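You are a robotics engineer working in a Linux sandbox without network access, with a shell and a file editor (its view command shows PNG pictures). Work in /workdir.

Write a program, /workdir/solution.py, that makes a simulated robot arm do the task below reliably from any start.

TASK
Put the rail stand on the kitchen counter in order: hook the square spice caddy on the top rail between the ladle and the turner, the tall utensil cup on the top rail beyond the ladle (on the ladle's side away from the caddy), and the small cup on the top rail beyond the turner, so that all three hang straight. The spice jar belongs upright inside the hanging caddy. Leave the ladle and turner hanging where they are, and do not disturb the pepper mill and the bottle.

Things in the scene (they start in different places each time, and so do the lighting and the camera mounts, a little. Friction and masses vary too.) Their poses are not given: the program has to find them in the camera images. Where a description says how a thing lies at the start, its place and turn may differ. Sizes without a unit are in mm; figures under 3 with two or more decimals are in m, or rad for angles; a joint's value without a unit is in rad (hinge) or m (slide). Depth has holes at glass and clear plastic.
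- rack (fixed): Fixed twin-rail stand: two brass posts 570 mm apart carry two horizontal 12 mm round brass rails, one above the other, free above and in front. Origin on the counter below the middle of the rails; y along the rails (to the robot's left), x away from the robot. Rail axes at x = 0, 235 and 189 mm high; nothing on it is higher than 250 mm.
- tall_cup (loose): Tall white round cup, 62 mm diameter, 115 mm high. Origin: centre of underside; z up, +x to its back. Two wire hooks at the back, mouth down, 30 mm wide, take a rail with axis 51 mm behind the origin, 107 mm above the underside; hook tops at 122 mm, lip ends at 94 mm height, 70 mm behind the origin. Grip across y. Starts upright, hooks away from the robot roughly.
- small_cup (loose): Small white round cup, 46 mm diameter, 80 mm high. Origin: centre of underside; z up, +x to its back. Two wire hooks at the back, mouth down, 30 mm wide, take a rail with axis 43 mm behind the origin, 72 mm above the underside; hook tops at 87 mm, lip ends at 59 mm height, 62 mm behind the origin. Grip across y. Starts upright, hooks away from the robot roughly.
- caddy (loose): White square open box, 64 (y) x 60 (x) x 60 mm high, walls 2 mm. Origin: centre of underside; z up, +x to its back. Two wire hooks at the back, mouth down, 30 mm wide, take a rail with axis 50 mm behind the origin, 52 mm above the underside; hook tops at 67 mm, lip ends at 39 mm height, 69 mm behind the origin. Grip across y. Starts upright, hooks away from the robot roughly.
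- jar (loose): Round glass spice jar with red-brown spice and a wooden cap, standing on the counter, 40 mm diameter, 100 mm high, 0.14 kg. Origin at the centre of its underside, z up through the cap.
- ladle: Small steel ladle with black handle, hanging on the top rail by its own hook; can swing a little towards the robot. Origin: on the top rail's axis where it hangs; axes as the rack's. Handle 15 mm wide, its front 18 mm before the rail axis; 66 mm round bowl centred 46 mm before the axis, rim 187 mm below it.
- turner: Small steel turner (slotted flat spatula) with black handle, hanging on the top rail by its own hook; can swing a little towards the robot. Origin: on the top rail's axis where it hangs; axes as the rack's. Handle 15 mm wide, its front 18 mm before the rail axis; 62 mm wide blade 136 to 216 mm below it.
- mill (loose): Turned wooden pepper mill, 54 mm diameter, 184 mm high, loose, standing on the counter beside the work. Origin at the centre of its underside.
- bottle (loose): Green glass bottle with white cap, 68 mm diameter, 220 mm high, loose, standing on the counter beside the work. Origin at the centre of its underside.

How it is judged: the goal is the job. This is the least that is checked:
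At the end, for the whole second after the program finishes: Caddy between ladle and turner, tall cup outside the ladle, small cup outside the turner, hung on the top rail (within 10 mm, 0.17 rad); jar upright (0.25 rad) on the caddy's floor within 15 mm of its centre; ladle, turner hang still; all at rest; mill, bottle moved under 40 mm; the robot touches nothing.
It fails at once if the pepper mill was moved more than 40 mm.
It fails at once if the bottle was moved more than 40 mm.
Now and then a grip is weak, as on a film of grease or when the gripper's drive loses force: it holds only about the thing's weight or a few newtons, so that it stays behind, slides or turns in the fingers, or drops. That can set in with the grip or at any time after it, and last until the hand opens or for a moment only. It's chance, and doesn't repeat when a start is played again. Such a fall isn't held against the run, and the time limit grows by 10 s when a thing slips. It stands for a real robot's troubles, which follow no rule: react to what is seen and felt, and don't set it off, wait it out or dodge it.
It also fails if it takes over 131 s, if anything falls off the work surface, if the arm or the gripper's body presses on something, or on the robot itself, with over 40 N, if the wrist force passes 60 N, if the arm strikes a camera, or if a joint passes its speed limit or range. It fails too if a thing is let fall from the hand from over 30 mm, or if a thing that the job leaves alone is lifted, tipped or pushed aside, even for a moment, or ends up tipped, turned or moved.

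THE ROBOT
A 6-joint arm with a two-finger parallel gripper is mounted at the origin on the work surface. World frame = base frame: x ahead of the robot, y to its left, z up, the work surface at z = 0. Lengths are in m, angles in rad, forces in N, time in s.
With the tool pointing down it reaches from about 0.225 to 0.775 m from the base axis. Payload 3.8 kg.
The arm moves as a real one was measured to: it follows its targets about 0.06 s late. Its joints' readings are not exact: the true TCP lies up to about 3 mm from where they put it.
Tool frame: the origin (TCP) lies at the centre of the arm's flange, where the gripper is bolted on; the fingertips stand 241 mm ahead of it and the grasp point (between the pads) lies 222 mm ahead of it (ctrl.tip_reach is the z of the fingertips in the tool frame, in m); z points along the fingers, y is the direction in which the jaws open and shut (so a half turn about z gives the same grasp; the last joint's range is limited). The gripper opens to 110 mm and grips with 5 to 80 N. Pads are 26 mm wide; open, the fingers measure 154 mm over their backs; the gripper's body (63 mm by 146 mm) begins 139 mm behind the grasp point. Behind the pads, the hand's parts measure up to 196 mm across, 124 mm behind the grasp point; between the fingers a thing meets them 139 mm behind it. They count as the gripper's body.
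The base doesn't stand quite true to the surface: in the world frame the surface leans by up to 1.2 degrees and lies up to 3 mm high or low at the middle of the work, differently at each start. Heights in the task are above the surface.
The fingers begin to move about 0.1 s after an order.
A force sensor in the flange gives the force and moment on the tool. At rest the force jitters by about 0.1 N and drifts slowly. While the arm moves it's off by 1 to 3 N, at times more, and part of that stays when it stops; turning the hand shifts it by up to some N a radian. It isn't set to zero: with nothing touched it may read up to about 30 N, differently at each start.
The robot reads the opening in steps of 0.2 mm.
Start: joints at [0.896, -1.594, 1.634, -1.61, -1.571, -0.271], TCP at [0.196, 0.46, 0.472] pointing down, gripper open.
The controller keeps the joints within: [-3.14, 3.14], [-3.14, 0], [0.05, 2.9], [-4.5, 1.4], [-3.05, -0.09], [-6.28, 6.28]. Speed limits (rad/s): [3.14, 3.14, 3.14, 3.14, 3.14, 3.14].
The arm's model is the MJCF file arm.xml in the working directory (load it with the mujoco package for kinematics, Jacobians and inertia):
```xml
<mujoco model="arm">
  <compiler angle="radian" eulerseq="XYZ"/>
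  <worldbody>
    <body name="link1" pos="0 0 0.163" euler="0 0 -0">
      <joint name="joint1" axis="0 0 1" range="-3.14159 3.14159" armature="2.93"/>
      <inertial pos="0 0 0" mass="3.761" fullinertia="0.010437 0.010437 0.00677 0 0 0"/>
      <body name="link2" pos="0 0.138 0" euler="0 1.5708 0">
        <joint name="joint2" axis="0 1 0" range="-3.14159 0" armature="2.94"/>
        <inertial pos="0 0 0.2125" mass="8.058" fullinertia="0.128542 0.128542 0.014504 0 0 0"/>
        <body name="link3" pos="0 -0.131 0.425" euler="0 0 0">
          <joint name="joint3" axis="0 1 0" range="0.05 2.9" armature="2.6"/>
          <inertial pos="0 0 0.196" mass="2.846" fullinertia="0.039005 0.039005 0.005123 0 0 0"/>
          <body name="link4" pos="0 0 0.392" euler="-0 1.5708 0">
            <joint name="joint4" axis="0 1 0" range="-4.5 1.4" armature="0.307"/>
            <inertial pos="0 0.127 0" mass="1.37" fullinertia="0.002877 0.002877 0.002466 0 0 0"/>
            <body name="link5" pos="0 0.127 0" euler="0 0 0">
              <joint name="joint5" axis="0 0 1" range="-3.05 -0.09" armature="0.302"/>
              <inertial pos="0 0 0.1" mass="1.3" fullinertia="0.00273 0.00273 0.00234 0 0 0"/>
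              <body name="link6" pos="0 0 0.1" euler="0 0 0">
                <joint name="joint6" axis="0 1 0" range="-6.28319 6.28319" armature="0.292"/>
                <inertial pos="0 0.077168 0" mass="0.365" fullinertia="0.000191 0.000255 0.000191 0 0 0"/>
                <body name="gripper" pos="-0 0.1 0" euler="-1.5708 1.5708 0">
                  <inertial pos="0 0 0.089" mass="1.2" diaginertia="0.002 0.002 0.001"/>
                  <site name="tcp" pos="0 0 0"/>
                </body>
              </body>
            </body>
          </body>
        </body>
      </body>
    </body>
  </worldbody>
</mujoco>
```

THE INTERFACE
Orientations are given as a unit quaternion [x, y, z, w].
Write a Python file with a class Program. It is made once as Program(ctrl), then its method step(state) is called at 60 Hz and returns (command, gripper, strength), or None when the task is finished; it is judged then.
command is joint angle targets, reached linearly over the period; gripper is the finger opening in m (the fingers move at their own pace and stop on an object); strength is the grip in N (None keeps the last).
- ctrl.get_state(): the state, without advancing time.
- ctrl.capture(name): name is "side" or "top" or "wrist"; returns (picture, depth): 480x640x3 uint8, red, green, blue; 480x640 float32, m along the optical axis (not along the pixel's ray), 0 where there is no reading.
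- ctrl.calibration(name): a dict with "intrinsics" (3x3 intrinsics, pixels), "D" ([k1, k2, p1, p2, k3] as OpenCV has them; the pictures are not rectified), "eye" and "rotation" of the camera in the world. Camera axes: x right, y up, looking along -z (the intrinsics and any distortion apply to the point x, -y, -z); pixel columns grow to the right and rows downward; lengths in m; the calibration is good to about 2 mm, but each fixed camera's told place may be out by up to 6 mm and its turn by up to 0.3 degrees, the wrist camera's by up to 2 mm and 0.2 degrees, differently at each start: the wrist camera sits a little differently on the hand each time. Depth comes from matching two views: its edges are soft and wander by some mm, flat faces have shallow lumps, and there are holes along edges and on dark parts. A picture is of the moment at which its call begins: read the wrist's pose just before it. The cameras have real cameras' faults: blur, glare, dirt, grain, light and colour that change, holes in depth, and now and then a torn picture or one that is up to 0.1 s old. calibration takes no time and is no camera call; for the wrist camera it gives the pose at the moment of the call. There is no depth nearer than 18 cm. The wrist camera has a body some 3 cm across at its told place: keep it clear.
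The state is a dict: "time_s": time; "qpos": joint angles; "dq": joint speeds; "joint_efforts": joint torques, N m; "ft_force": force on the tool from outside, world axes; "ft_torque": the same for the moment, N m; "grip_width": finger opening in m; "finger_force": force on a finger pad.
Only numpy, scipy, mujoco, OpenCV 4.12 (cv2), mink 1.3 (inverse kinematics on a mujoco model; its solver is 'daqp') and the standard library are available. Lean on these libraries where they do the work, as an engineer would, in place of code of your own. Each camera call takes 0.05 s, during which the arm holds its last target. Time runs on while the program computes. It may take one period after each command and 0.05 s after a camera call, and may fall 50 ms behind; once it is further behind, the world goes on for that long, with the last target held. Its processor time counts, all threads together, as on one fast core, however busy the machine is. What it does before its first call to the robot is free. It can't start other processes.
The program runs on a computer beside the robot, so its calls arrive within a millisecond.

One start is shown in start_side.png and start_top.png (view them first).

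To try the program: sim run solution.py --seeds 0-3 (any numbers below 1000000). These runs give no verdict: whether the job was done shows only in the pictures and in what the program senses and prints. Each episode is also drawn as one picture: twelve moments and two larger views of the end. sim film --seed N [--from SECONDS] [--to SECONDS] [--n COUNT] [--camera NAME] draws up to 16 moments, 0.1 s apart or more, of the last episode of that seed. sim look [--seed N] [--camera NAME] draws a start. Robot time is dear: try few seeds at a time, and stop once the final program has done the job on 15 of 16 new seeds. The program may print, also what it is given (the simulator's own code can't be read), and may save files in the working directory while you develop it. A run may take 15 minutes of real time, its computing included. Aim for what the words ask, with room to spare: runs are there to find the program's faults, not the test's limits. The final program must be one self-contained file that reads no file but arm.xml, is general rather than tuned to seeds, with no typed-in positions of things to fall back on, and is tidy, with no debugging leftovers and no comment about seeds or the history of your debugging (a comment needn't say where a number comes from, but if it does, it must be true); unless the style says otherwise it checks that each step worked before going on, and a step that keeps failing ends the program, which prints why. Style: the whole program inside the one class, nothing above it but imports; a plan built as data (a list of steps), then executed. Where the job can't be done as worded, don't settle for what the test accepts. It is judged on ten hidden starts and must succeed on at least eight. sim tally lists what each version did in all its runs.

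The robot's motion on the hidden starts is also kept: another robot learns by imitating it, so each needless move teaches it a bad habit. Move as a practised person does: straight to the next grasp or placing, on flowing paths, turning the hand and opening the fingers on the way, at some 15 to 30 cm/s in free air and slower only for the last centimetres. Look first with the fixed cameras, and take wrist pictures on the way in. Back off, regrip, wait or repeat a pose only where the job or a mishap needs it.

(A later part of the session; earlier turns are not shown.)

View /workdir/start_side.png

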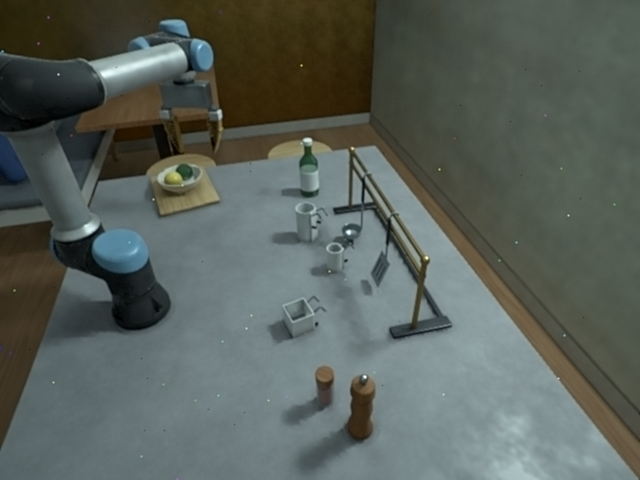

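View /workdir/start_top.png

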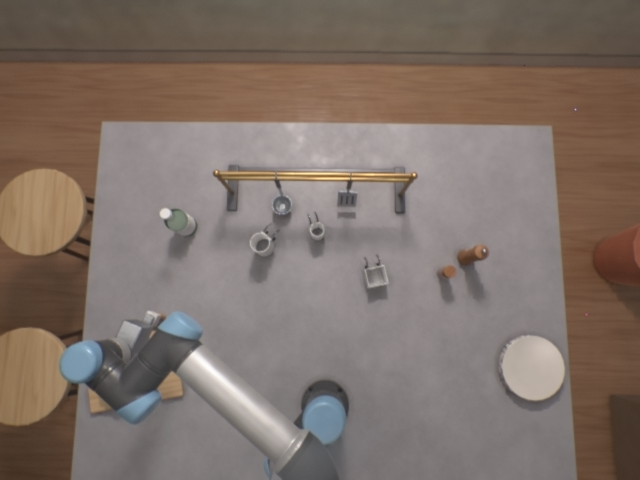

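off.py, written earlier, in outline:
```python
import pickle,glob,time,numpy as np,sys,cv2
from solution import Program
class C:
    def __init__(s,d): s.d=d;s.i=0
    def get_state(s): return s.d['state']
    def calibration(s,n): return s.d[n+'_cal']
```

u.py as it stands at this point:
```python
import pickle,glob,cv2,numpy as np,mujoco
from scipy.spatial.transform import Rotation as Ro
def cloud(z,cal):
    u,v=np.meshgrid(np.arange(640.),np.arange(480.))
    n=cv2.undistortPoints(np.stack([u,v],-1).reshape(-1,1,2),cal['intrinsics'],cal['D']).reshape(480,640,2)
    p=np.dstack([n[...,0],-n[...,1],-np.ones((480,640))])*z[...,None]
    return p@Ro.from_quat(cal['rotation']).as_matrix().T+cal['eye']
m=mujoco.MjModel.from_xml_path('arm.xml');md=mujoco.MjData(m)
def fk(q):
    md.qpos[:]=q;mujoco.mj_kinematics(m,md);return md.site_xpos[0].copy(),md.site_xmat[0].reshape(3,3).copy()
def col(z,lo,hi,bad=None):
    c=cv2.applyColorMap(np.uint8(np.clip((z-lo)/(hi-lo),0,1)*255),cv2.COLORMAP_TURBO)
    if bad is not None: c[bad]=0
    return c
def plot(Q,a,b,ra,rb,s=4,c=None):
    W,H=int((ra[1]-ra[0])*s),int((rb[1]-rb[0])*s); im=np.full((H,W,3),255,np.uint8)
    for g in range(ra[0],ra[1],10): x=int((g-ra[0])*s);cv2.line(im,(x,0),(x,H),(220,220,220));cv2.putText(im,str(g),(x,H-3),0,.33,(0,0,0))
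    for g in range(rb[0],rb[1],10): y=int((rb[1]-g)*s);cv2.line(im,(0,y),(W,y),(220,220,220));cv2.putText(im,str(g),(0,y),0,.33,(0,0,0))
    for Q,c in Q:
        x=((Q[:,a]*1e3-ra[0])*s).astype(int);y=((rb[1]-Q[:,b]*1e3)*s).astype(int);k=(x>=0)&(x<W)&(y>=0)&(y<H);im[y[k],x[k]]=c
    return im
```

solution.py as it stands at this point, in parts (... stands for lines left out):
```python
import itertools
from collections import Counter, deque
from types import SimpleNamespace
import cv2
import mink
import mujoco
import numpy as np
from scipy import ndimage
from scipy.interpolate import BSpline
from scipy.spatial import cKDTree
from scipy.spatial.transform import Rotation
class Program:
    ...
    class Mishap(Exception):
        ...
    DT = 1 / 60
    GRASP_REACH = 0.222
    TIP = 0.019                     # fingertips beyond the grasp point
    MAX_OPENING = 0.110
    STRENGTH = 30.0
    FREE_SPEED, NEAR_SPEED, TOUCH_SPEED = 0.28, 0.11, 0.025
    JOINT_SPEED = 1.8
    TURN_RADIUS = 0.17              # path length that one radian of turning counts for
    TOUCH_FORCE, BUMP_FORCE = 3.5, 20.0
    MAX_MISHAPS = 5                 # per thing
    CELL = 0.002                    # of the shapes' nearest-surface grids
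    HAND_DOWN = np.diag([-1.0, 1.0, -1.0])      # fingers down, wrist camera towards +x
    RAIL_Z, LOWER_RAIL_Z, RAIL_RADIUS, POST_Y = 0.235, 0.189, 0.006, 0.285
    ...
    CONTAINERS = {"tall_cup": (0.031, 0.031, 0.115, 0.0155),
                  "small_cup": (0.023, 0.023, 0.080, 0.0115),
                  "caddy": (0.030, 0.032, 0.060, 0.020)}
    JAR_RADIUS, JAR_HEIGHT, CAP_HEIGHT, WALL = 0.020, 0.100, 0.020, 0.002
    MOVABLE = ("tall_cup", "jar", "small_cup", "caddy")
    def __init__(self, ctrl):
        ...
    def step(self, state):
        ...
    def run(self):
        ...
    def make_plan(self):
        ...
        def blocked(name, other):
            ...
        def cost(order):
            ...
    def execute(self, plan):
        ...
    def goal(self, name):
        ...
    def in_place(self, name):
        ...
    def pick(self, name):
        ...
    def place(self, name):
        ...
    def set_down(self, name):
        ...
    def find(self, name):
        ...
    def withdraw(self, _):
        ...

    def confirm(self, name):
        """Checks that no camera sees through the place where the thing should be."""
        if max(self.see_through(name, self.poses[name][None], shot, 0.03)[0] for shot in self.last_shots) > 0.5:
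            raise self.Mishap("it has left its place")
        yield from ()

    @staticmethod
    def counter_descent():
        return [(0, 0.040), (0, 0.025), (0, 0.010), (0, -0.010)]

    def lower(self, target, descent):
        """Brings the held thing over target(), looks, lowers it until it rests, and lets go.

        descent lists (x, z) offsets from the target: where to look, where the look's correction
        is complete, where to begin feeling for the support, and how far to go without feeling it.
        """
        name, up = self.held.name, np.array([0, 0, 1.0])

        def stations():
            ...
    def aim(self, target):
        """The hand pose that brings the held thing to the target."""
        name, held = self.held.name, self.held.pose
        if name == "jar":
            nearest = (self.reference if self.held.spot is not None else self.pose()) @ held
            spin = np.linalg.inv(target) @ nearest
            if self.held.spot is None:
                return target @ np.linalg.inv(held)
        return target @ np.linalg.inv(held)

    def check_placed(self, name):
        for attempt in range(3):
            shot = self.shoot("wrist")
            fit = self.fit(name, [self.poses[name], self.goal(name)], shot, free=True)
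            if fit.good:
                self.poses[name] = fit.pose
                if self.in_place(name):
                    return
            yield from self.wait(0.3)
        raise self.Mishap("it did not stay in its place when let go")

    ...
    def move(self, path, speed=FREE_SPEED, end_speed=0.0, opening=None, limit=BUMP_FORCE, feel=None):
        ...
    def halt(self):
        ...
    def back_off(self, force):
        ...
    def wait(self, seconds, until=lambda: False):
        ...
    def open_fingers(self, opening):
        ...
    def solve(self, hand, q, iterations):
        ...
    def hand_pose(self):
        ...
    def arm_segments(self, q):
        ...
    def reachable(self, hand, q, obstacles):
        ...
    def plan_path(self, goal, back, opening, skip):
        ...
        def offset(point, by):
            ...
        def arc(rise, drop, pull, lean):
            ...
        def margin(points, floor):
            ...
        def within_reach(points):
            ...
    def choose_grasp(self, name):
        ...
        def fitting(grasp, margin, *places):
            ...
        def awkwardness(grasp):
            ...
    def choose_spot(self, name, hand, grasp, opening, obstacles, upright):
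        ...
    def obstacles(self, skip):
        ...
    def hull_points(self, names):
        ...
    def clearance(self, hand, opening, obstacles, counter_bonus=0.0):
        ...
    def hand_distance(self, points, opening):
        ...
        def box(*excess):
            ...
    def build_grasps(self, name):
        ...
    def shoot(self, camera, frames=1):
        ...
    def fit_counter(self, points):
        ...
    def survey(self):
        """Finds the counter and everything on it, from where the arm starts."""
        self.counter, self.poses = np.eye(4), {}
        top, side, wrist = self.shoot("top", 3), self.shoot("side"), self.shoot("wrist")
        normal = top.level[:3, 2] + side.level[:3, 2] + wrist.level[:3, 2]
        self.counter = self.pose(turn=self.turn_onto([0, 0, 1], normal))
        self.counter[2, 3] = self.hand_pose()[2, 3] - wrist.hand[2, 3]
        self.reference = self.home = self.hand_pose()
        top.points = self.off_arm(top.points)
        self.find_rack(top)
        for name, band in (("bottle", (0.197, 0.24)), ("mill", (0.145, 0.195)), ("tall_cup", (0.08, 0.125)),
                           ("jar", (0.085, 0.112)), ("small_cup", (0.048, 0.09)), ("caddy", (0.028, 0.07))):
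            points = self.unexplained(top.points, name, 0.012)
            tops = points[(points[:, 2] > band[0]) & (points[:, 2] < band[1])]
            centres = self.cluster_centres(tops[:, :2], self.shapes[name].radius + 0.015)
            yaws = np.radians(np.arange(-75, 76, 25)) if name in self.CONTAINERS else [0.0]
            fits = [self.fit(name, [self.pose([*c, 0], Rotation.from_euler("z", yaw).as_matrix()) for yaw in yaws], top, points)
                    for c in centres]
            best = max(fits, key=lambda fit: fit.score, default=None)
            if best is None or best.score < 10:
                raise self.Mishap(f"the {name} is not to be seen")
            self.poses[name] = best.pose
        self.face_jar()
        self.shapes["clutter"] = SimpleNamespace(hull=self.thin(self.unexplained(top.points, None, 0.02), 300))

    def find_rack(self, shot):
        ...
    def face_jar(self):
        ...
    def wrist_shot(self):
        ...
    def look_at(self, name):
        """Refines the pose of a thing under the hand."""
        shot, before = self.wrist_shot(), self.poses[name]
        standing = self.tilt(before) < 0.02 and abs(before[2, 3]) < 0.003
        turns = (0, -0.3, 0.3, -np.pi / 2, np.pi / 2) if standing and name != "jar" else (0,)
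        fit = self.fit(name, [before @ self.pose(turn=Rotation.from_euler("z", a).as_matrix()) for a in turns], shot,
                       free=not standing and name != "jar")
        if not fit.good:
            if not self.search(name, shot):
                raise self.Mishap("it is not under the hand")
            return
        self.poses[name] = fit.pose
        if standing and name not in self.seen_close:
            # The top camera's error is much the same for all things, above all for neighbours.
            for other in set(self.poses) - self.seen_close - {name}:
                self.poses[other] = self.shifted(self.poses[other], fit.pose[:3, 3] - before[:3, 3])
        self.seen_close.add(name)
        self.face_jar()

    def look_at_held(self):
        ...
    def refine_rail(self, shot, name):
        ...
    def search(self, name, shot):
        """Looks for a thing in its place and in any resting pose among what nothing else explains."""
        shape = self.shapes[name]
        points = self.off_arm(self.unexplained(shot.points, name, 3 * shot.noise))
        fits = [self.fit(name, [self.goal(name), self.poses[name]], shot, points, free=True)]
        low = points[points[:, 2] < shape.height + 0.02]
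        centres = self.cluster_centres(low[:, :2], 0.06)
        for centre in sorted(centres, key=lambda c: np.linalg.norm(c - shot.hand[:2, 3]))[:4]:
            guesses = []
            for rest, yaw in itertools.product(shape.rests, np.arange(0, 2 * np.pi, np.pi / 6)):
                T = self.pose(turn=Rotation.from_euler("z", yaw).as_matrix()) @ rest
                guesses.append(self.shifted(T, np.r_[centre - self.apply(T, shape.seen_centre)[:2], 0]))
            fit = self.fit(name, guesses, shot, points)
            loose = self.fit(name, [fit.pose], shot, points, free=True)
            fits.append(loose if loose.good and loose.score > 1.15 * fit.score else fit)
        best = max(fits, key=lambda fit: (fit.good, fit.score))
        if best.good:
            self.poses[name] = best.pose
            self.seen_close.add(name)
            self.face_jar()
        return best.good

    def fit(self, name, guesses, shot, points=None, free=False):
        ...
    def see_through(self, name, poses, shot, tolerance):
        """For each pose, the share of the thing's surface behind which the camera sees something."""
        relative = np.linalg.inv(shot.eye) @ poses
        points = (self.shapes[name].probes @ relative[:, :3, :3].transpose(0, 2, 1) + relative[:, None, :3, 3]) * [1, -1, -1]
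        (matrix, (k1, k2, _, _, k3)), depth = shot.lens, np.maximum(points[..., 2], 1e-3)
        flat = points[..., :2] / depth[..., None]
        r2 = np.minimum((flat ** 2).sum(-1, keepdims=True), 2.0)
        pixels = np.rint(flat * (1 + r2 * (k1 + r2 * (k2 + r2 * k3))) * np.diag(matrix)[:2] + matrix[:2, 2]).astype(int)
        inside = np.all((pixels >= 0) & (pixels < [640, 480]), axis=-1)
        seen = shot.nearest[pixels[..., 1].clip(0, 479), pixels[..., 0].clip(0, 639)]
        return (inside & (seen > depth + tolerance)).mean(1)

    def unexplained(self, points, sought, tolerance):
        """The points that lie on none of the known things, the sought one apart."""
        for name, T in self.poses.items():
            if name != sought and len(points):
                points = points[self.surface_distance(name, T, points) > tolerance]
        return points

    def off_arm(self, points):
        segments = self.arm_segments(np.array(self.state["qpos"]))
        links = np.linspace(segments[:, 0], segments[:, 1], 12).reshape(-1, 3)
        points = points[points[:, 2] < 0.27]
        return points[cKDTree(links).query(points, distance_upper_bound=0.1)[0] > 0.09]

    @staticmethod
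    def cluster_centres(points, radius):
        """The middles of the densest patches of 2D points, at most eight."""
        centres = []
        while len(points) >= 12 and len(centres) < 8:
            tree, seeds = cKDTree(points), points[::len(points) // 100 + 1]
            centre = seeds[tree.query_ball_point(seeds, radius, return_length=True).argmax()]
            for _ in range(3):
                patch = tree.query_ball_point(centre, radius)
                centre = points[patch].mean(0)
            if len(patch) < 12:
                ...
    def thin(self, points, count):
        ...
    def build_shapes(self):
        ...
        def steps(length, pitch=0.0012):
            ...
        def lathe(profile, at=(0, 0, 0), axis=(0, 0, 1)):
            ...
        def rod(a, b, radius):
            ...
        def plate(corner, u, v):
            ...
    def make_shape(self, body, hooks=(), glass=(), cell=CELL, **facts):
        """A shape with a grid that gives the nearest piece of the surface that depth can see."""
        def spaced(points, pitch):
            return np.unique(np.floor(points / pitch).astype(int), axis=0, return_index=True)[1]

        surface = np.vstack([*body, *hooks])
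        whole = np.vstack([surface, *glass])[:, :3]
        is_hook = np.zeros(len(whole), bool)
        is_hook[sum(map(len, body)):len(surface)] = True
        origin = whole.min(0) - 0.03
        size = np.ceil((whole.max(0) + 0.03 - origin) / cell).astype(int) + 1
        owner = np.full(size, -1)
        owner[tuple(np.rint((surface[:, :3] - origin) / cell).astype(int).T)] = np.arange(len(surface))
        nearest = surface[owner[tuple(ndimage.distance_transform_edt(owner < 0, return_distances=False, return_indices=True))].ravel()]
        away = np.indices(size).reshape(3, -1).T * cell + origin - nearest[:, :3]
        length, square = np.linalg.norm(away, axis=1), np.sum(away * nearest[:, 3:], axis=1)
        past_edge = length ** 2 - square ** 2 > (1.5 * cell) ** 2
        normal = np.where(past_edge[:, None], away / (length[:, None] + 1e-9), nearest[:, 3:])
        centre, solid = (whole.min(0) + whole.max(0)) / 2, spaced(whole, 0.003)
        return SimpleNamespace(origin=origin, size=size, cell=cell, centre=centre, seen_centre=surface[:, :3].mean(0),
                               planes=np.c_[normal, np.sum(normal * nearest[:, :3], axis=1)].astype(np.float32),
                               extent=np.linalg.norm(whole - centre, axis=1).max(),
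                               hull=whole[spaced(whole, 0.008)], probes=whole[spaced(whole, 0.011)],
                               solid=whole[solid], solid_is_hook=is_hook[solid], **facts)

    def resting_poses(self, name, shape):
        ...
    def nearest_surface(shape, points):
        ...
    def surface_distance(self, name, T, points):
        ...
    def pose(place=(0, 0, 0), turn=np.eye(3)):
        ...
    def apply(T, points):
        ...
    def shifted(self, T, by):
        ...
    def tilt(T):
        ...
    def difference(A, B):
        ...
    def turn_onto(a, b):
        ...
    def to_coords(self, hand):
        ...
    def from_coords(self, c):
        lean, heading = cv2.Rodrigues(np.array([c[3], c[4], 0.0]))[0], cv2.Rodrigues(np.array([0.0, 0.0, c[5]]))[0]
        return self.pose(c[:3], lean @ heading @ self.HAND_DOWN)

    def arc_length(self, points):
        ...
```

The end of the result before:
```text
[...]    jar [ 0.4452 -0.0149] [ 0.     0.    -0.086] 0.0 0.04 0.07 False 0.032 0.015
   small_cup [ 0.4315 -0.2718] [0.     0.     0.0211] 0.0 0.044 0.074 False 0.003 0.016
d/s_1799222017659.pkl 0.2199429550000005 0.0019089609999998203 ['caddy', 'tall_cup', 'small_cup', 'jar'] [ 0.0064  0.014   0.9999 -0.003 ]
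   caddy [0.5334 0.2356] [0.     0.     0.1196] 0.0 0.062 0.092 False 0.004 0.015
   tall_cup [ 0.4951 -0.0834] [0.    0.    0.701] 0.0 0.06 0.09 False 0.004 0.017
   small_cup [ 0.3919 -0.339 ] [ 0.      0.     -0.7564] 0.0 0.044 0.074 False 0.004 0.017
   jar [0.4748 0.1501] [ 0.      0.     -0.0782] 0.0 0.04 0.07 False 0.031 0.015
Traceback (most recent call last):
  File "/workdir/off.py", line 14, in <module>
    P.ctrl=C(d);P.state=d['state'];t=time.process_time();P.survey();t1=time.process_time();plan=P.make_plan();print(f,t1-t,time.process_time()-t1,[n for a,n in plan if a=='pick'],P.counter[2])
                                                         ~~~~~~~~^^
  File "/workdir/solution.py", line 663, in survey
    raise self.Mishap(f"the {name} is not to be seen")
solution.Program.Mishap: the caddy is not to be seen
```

```bash
cd /workdir; cat > v.py <<'E'
from off import *
from u import plot
P=None;rows=[]
for f in sorted(glob.glob('d/s_*.pkl')):
    d=pickle.load(open(f,'rb'))
    if P is None:
        P=Program(C(d));of=P.fit;L={}
        def fit(n,g,sh,*a,**k):
            r=of(n,g,sh,*a,**k);L.setdefault(n,[]).append((r,sh));return r
        P.fit=fit
    P.ctrl=C(d);P.state=d['state'];L.clear()
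    try:P.survey()
    except Exception as e:print(e)
    print(f);row=[]
    for n,v in L.items():
        v.sort(key=lambda r:-r[0].score);print('  ',n,[(r.pose[:2,3].round(2).tolist(),round(r.score),round(getattr(r,'share',0),2),round(getattr(r,'through',0),2)) for r,_ in v[:2]])
        if n in P.CONTAINERS:
            r,sh=v[0];Q=P.apply(np.linalg.inv(r.pose),sh.points);Q=Q[np.hypot(Q[:,0],Q[:,1])<.09];Q=np.vstack([Q+[a,b,0] for a in(0,.0005) for b in (0,.0005)])
            row.append(plot([(P.shapes[n].solid,(150,200,255)),(Q,(0,0,0))],0,1,(-50,80),(-60,60),2))
            if n=='caddy': row.append(plot([(P.shapes[n].solid,(150,200,255)),(Q,(0,0,0))],0,2,(-50,80),(-10,110),2))
    rows.append(np.hstack(row))
cv2.imwrite('d/a.png',np.vstack([np.hstack(rows[i:i+2]) for i in range(0,8,2)]))
E
python v.py | sed 's/np.float64//g'
```

View /workdir/d/a.png

```text
d/s_1799221999981.pkl
   bottle [([0.54, 0.47], 262, (0.91), (0.0)), ([0.71, 0.05], 7, (0.41), (0.22))]
   mill [([0.52, -0.47], 327, (0.88), (0.01)), ([0.72, 0.07], 4, (0.37), (0.16))]
   tall_cup [([0.52, 0.02], 168, (0.73), (0.04)), ([0.71, -0.28], 1, (0.38), (0.32))]
   jar [([0.42, -0.14], 40, (0.73), (0.16))]
   small_cup [([0.53, -0.1], 87, (0.66), (0.09)), ([0.58, 0.03], 11, (0.66), (0.32))]
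   caddy [([0.4, 0.22], 130, (0.65), (0.05)), ([0.41, 0.21], 94, (0.66), (0.13))]
d/s_1799222017392.pkl
   bottle [([0.52, -0.49], 228, (0.92), (0.0)), ([0.69, 0.03], 4, (0.46), (0.4))]
   mill [([0.44, 0.5], 384, (0.89), (0.0)), ([0.71, -0.07], 4, (0.52), (0.36))]
   tall_cup [([0.34, -0.34], 215, (0.73), (0.06)), ([0.34, -0.34], 197, (0.73), (0.08))]
   jar [([0.37, 0.33], 79, (0.77), (0.01))]
   small_cup [([0.45, 0.1], 34, (0.52), (0.15)), ([0.39, -0.39], 11, (0.52), (0.21))]
   caddy [([0.55, -0.2], 34, (0.58), (0.26)), ([0.11, -0.59], -2, (0.33), (0.17))]
d/s_1799222017396.pkl
   bottle [([0.56, 0.49], 249, (0.85), (0.0)), ([0.68, -0.19], 3, (0.47), (0.41))]
   mill [([0.54, -0.45], 328, (0.88), (0.02)), ([0.7, -0.16], 5, (0.56), (0.31))]
   tall_cup [([0.56, 0.39], 283, (0.8), (0.05)), ([0.44, -0.0], 3, (0.41), (0.46))]
   jar [([0.45, -0.01], 64, (0.77), (0.05))]
   small_cup [([0.43, -0.27], 70, (0.62), (0.13)), ([0.71, -0.27], 11, (0.47), (0.01))]
   caddy [([0.51, -0.19], 116, (0.66), (0.06)), ([0.11, -0.6], -4, (0.33), (0.15))]
d/s_1799222017659.pkl
   bottle [([0.54, -0.46], 206, (0.9), (0.0)), ([0.69, -0.21], 1, (0.35), (0.22))]
   mill [([0.5, 0.45], 374, (0.88), (0.0)), ([0.69, -0.33], 3, (0.44), (0.35))]
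   tall_cup [([0.5, -0.08], 139, (0.63), (0.05)), ([0.75, 0.14], 2, (0.38), (0.27))]
   jar [([0.48, 0.15], 82, (0.77), (0.01))]
   small_cup [([0.39, -0.34], 96, (0.66), (0.1)), ([0.55, -0.04], 13, (0.62), (0.26))]
   caddy [([0.53, 0.24], 134, (0.65), (0.05)), ([0.18, -0.7], -19, (0.3), (0.18))]
the caddy is not to be seen
d/s_1799222017796.pkl
   bottle [([0.54, -0.45], 213, (0.89), (0.0)), ([0.67, -0.18], 1, (0.38), (0.41))]
   mill [([0.54, 0.48], 361, (0.91), (0.0)), ([0.69, -0.2], 3, (0.49), (0.36))]
   tall_cup [([0.51, 0.19], 216, (0.71), (0.0)), ([0.43, 0.03], -1, (0.32), (0.5))]
   jar [([0.42, 0.01], 87, (0.81), (0.02))]
   small_cup [([0.47, -0.37], 104, (0.64), (0.09)), ([0.57, 0.17], 7, (0.61), (0.38))]
   caddy [([0.52, 0.02], 9, (0.42), (0.32)), ([0.17, -0.61], -6, (0.33), (0.13))]
d/s_1799222023031.pkl
   bottle [([0.54, 0.47], 225, (0.88), (0.01)), ([0.7, -0.11], 8, (0.46), (0.29))]
   mill [([0.5, -0.48], 325, (0.88), (0.0)), ([0.73, 0.09], 5, (0.46), (0.25))]
   tall_cup [([0.52, 0.06], 125, (0.62), (0.05)), ([0.43, 0.41], 5, (0.45), (0.44))]
   jar [([0.43, 0.4], 95, (0.82), (0.01))]
   small_cup [([0.5, -0.15], 85, (0.64), (0.07)), ([0.7, -0.12], 13, (0.47), (0.06))]
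   caddy [([0.38, -0.31], 92, (0.66), (0.11)), ([0.09, -0.6], -3, (0.33), (0.13))]
the caddy is not to be seen
d/s_1799222023167.pkl
   bottle [([0.53, -0.47], 221, (0.88), (0.0)), ([0.68, -0.15], 6, (0.44), (0.35))]
   mill [([0.53, 0.41], 372, (0.91), (0.0)), ([0.7, 0.11], 7, (0.44), (0.21))]
   tall_cup [([0.46, 0.09], 137, (0.63), (0.04)), ([0.47, 0.1], 9, (0.36), (0.17))]
   jar [([0.38, -0.38], 109, (0.83), (0.0))]
   small_cup [([0.46, 0.29], 87, (0.63), (0.12)), ([0.51, 0.14], 10, (0.63), (0.32))]
   caddy [([0.09, -0.59], -10, (0.32), (0.16)), ([0.16, -0.72], -20, (0.3), (0.18))]
d/s_1799222023412.pkl
   bottle [([0.52, 0.49], 241, (0.9), (0.0)), ([0.7, 0.06], 3, (0.38), (0.28))]
   mill [([0.52, -0.45], 351, (0.89), (0.0)), ([0.7, 0.0], 5, (0.5), (0.26))]
   tall_cup [([0.39, 0.35], 220, (0.71), (0.06)), ([0.41, 0.1], 4, (0.44), (0.47))]
   jar [([0.41, 0.09], 103, (0.84), (0.0))]
   small_cup [([0.55, -0.37], 69, (0.64), (0.16)), ([0.74, 0.06], 9, (0.45), (0.05))]
   caddy [([0.5, -0.2], 150, (0.7), (0.04)), ([0.51, -0.2], 62, (0.58), (0.16))]
```

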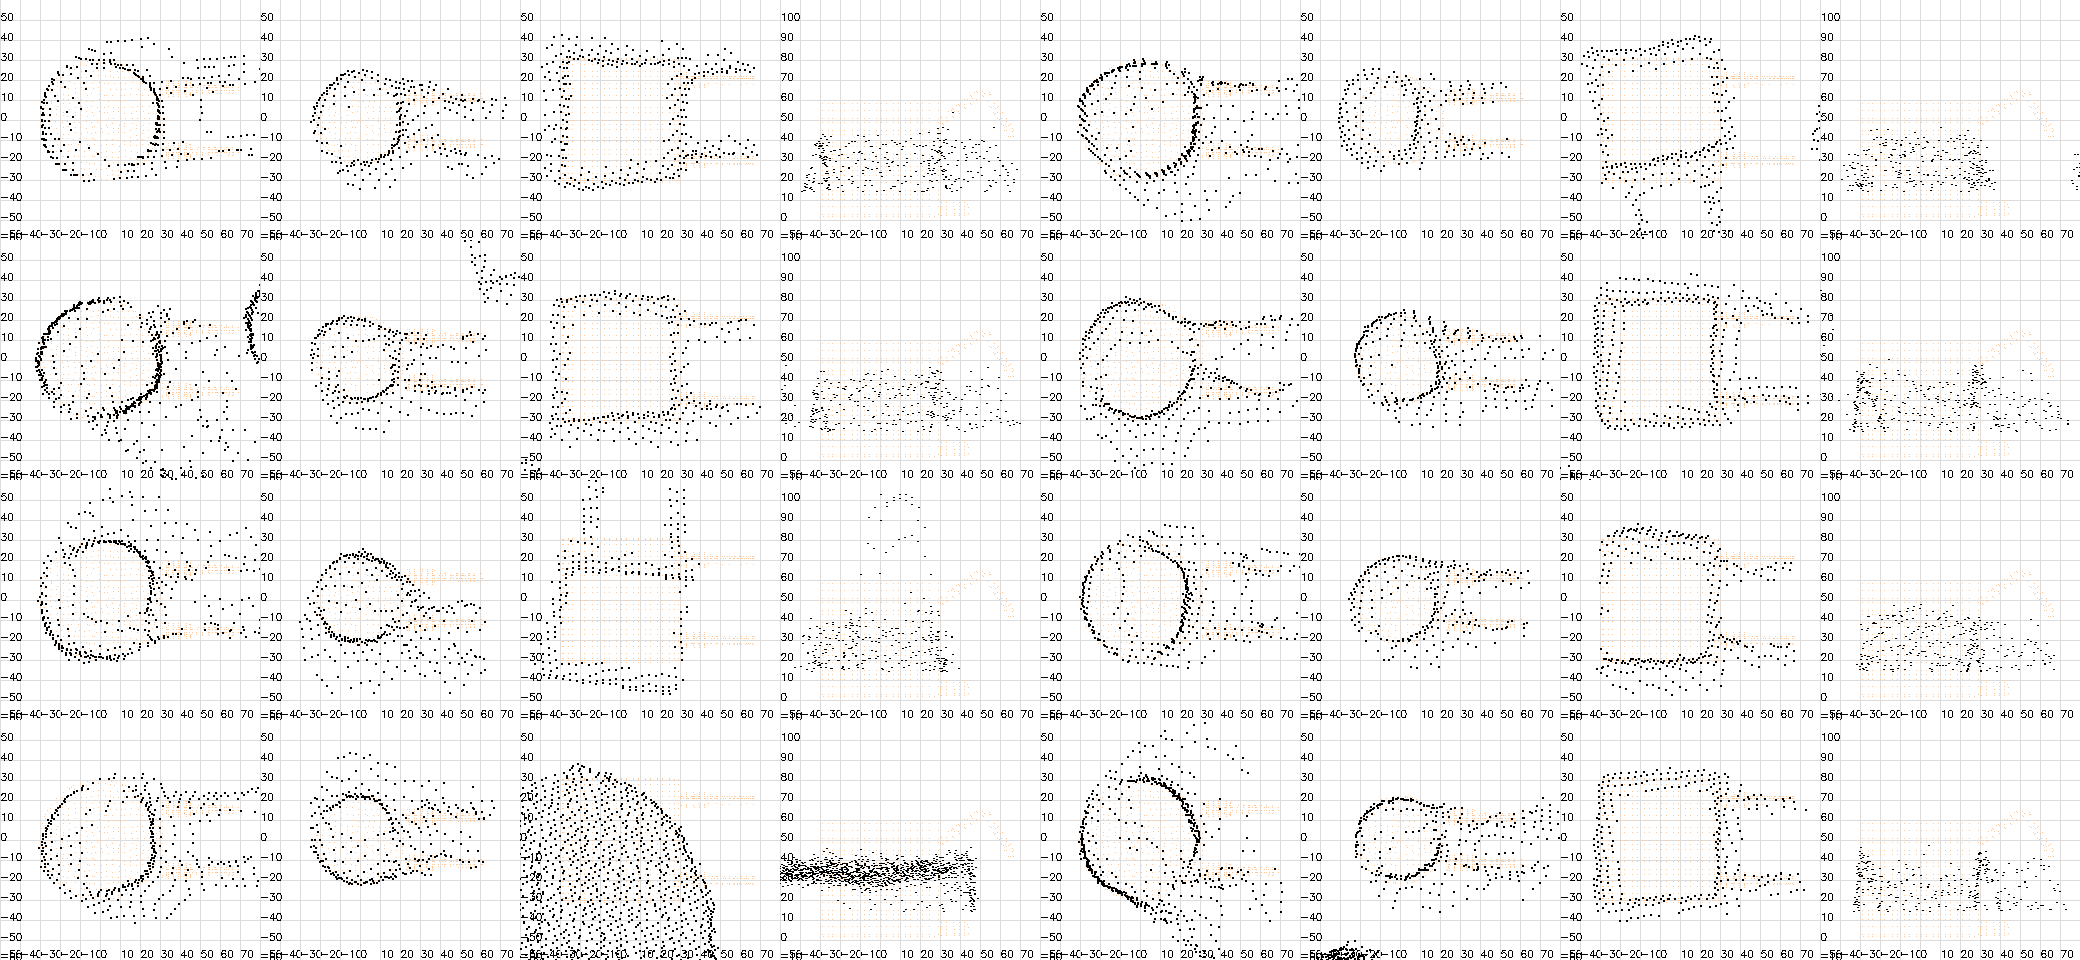

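```bash
cd /workdir; cat > p.py <<'E'
import re
s=open('solution.py').read()
def rep(a,b):
    global s
    assert s.count(a)==1,(s.count(a),a); s=s.replace(a,b)
def between(a,b,new):
    global s
    i=s.index(a);j=s.index(b,i);s=s[:i]+new+s[j:]
def save(): open('solution.py','w').write(s)
E
cat > p1.py <<'E'
from p import *
import p
between('        for name, band in (("bottle"','        self.face_jar()\n        self.shapes["clutter"]','''        x, y, _ = self.apply(np.linalg.inv(self.poses["rack"]), top.points).T
        in_front = top.points[(x < -0.025) & (x > -0.48) | (np.abs(y) > self.POST_Y + 0.04) & (np.abs(x) < 0.1)]
        for name, band in (("bottle", (0.197, 0.24)), ("mill", (0.145, 0.195)), ("jar", (0.088, 0.112)),
                           ("tall_cup", (0.08, 0.125)), ("small_cup", (0.048, 0.09)), ("caddy", (0.026, 0.07))):
            points = self.unexplained(in_front, name, 0.012)
            tops = points[(points[:, 2] > band[0]) & (points[:, 2] < band[1])]
            centres = self.cluster_centres(tops[:, :2], self.shapes[name].radius + 0.015)
            if name in self.CONTAINERS:
                fits = [self.match_outline(name, centre, top, points) for centre in centres]
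            else:
                fits = [self.fit(name, [self.pose([*centre, 0])], top, points) for centre in centres]
            best = max(fits, key=lambda fit: fit.score, default=None)
            if best is None or not best.good:
                raise self.Mishap(f"the {name} is not to be seen")
            self.poses[name] = best.pose
''')
rep('''        self.shapes["clutter"] = SimpleNamespace(hull=self.thin(self.unexplained(top.points, None, 0.02), 300))
''','''
    def match_outline(self, name, centre, shot, points):
        """A standing container's pose near centre, by template matching on the picture of heights.

        From afar, depth smears thin walls and hooks too much for ICP, but their outline is plain.
        """
        def heights(points, half):
            column, row = (np.rint(self.project(points, shot)[0]).astype(int) - middle + half).T
            inside = (np.minimum(row, column) >= 0) & (np.maximum(row, column) <= 2 * half)
            picture = np.zeros((2 * half + 1, 2 * half + 1), np.float32)
            np.maximum.at(picture, (row[inside], column[inside]), points[inside, 2].astype(np.float32))
            return cv2.GaussianBlur(np.sqrt(picture), (0, 0), 0.8)

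        shape, half, slide = self.shapes[name], 30, 12
        pixels = self.project(np.r_[centre, 0.7 * shape.height] + 0.01 * np.eye(3, k=-1), shot)[0]
        middle, metres = np.rint(pixels[0]).astype(int), 0.01 * np.linalg.inv(pixels[1:] - pixels[0])
        seen, solid, matches = heights(points, half + slide), shape.solid[shape.solid[:, 2] > 0.014], []
        for yaw in np.radians(np.arange(-96, 97, 6)):
            T = self.pose([*centre, 0], self.spin(yaw))
            likeness = cv2.matchTemplate(seen, heights(self.apply(T, solid), half), cv2.TM_CCOEFF_NORMED)
            _, score, _, where = cv2.minMaxLoc(likeness)
            matches.append((score, self.shifted(T, [*(np.subtract(where, slide) @ metres), 0])))
        score, T = max(matches, key=lambda match: match[0])
        return SimpleNamespace(pose=T, score=score, good=score > 0.5)
''')
between('        relative = np.linalg.inv(shot.eye) @ poses','        inside = np.all((pixels','''        pixels, depth = self.project(self.shapes[name].probes @ poses[:, :3, :3].transpose(0, 2, 1) + poses[:, None, :3, 3], shot)
        pixels = np.rint(pixels).astype(int)
''')
rep('''    def unexplained(self''','''    def project(self, points, shot):
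        """The points' pixels (column, row) and depths in a picture."""
        points = self.apply(np.linalg.inv(shot.eye), points) * [1, -1, -1]
        (matrix, (k1, k2, _, _, k3)), depth = shot.lens, np.maximum(points[..., 2], 1e-3)
        flat = points[..., :2] / depth[..., None]
        r2 = np.minimum((flat ** 2).sum(-1, keepdims=True), 2.0)
        return flat * (1 + r2 * (k1 + r2 * (k2 + r2 * k3))) * np.diag(matrix)[:2] + matrix[:2, 2], depth

    def unexplained(self''')
rep('''    @staticmethod
    def tilt(''','''    @staticmethod
    def spin(yaw):
        return cv2.Rodrigues(np.array([0.0, 0.0, yaw]))[0]

    @staticmethod
    def tilt(''')
p.s=re.sub(r'Rotation.from_euler\("z", (yaw|a|-np.arctan\(slope\))\).as_matrix\(\)',r'self.spin(\1)',p.s)
rep('''        lean, heading = cv2.Rodrigues(np.array([c[3], c[4], 0.0]))[0], cv2.Rodrigues(np.array([0.0, 0.0, c[5]]))[0]
        return self.pose(c[:3], lean @ heading @ self.HAND_DOWN)''','''        lean = cv2.Rodrigues(np.array([c[3], c[4], 0.0]))[0]
        return self.pose(c[:3], lean @ self.spin(c[5]) @ self.HAND_DOWN)''')
between('        name, held = self.held.name, self.held.pose\n        if name == "jar":','    def check_placed','''        return target @ np.linalg.inv(self.held.pose)

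''')
save()
E
python p1.py; export OMP_NUM_THREADS=1 OPENBLAS_NUM_THREADS=1; python v.py | sed 's/np.float64//g' ; sed -i 's/round(r.score),/round(r.score,2),/' v.py;  python v.py | sed 's/np.float64//g' | grep -E "cup|caddy"
```

```text
the jar is not to be seen
d/s_1799221999981.pkl
   bottle [([0.54, 0.47], 262, (0.91), (0.0))]
   mill [([0.52, -0.47], 327, (0.88), (0.01))]
   jar [([0.42, -0.14], 40, (0.73), (0.16)), ([0.53, 0.03], -1, (0.32), (0.28))]
Traceback (most recent call last):
  File "/workdir/v.py", line 21, in <module>
    rows.append(np.hstack(row))
                ~~~~~~~~~^^^^^
ValueError: need at least one array to concatenate
Traceback (most recent call last):
  File "/workdir/v.py", line 21, in <module>
    rows.append(np.hstack(row))
                ~~~~~~~~~^^^^^
ValueError: need at least one array to concatenate
```

```bash
cd /workdir; cat > p1.py <<'E'
from p import *
rep('''            if name in self.CONTAINERS:
                fits = [self.match''','''            if name in self.MOVABLE:
                fits = [self.match''')
rep("shape.solid[shape.solid[:, 2] > 0.014], []","shape.visible[shape.visible[:, 2] > 0.014], []")
rep("in np.radians(np.arange(-96, 97, 6)):",'in [0.0] if name == "jar" else np.radians(np.arange(-96, 97, 6)):')
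rep("A standing container's pose","A standing thing's pose")
rep("seen_centre=surface[:, :3].mean(0),","visible=surface[spaced(surface[:, :3], 0.003), :3],")
rep("self.apply(T, shape.seen_centre)","self.apply(T, shape.visible.mean(0))")
save()
E
python p1.py; export OMP_NUM_THREADS=1 OPENBLAS_NUM_THREADS=1; python v.py | sed 's/np.float64//g' | grep -E "cup|caddy|jar"; cp d/a.png d/b.png; python off.py
```

View /workdir/d/a.png

```text
init 2.60486102104187 {'tall_cup': (3152, np.int64(30)), 'jar': (5184, np.int64(26)), 'small_cup': (2528, np.int64(24)), 'caddy': (676, np.int64(6))}
d/s_1799221999981.pkl 0.4679464590000002 0.0022693910000000095 ['caddy', 'tall_cup', 'jar', 'small_cup'] [-0.0028  0.0122  0.9999  0.0037]
   caddy [0.4035 0.2176] [ 0.      0.     -1.0472] 0.0 0.062 0.092 False 0.004 0.014
   tall_cup [0.5151 0.0255] [ 0.      0.     -0.1047] 0.0 0.06 0.09 False 0.003 0.014
   jar [ 0.4221 -0.1345] [ 0.      0.     -0.0989] 0.0 0.04 0.07 False 0.04 0.014
   small_cup [ 0.5319 -0.0956] [ 0.0539 -0.166   0.3142] 0.17 0.044 0.074 False 0.005 0.014
d/s_1799222017392.pkl 0.38958693000000055 0.002139350999999401 ['tall_cup', 'caddy', 'small_cup', 'jar'] [ 0.0196  0.0025  0.9998 -0.0091]
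   tall_cup [ 0.3442 -0.34  ] [ 0.     0.    -0.733] 0.0 0.06 0.09 False 0.004 0.015
   caddy [ 0.5492 -0.1888] [-0.2824 -0.2052 -0.9425] 0.35 0.062 0.076 False 0.005 0.016
   small_cup [0.4413 0.0992] [0.     0.     0.6283] 0.0 0.044 0.074 False 0.003 0.015
   jar [0.3693 0.3324] [0.     0.     0.0105] 0.0 0.04 0.07 False 0.031 0.012
d/s_1799222017396.pkl 0.3740399449999998 0.002135041000000726 ['tall_cup', 'caddy', 'jar', 'small_cup'] [-0.0135 -0.0031  0.9999  0.0084]
   tall_cup [0.5567 0.3881] [0.     0.     0.6807] 0.13 0.06 0.09 False 0.005 0.015
   caddy [ 0.5101 -0.1937] [ 0.071  -0.1594  0.4189] 0.17 0.062 0.092 False 0.005 0.017
   jar [ 0.4481 -0.019 ] [ 0.      0.     -0.0863] 0.0 0.04 0.07 False 0.028 0.015
   small_cup [ 0.4299 -0.2723] [0.     0.     0.1047] 0.0 0.044 0.074 False 0.004 0.015
d/s_1799222017659.pkl 0.38596506900000005 0.0020690109999996764 ['caddy', 'tall_cup', 'small_cup', 'jar'] [ 0.007   0.0144  0.9999 -0.0033]
   caddy [0.532  0.2356] [0.     0.     0.1047] 0.0 0.062 0.092 False 0.004 0.014
   tall_cup [ 0.4947 -0.0859] [0.     0.     0.8378] 0.0 0.06 0.09 False 0.004 0.015
   small_cup [ 0.3918 -0.3382] [ 0.     0.    -0.733] 0.0 0.044 0.074 False 0.003 0.015
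   jar [0.477  0.1496] [ 0.      0.     -0.0782] 0.0 0.04 0.07 False 0.028 0.014
d/s_1799222017796.pkl 0.33878457900000036 0.002109070999999574 ['tall_cup', 'small_cup', 'caddy', 'jar'] [-0.0186  0.0002  0.9998  0.0098]
   tall_cup [0.5077 0.1867] [ 0.      0.     -0.4189] 0.0 0.06 0.09 False 0.004 0.013
   small_cup [ 0.4659 -0.3731] [ 0.0452 -0.1686  0.2618] 0.31 0.044 0.058 False 0.008 0.016
   caddy [0.5046 0.0214] [ 0.      0.     -0.2094] 0.0 0.062 0.092 False 0.004 0.014
   jar [0.4212 0.0159] [0.     0.     0.0899] 0.0 0.04 0.07 False 0.027 0.013
d/s_1799222023031.pkl 0.36855230200000033 0.0017554909999999424 ['small_cup', 'caddy', 'tall_cup', 'jar'] [-0.0001  0.018   0.9998 -0.0004]
   small_cup [ 0.5008 -0.156 ] [0.     0.     0.3142] 0.0 0.044 0.074 False 0.004 0.014
   caddy [ 0.3791 -0.3132] [0.     0.     0.2094] 0.0 0.062 0.092 False 0.003 0.015
   tall_cup [0.5209 0.0626] [0.     0.     0.1047] 0.0 0.06 0.09 False 0.003 0.015
   jar [0.4337 0.3937] [ 0.      0.     -0.0484] 0.0 0.04 0.07 False 0.044 0.014
d/s_1799222023167.pkl 0.3751218940000003 0.001921830999999763 ['small_cup', 'tall_cup', 'caddy', 'jar'] [ 0.0106  0.0148  0.9998 -0.0017]
   small_cup [0.4572 0.2919] [ 0.      0.     -0.5236] 0.0 0.044 0.074 False 0.005 0.014
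   tall_cup [0.4641 0.0923] [0.     0.     0.9425] 0.0 0.06 0.09 False 0.003 0.014
   caddy [ 0.4997 -0.1198] [0. 0. 0.] 0.0 0.062 0.092 False 0.004 0.015
   jar [ 0.3759 -0.3844] [ 0.      0.     -0.0541] 0.0 0.04 0.07 False 0.041 0.017
d/s_1799222023412.pkl 0.3618780879999992 0.002018041000000359 ['tall_cup', 'caddy', 'jar', 'small_cup'] [-0.0132  0.0014  0.9999  0.0133]
   tall_cup [0.3918 0.3467] [ 0.      0.     -0.4189] 0.0 0.06 0.09 False 0.003 0.014
   caddy [ 0.5023 -0.202 ] [ 0.      0.     -0.1047] 0.0 0.062 0.092 False 0.004 0.016
   jar [0.4133 0.0847] [ 0.      0.     -0.0248] 0.0 0.04 0.07 False 0.027 0.015
   small_cup [ 0.5541 -0.3726] [0.     0.     0.3665] 0.13 0.044 0.074 False 0.019 0.016
Traceback (most recent call last):
  File "/workdir/v.py", line 21, in <module>
    rows.append(np.hstack(row))
                ~~~~~~~~~^^^^^
ValueError: need at least one array to concatenate
```

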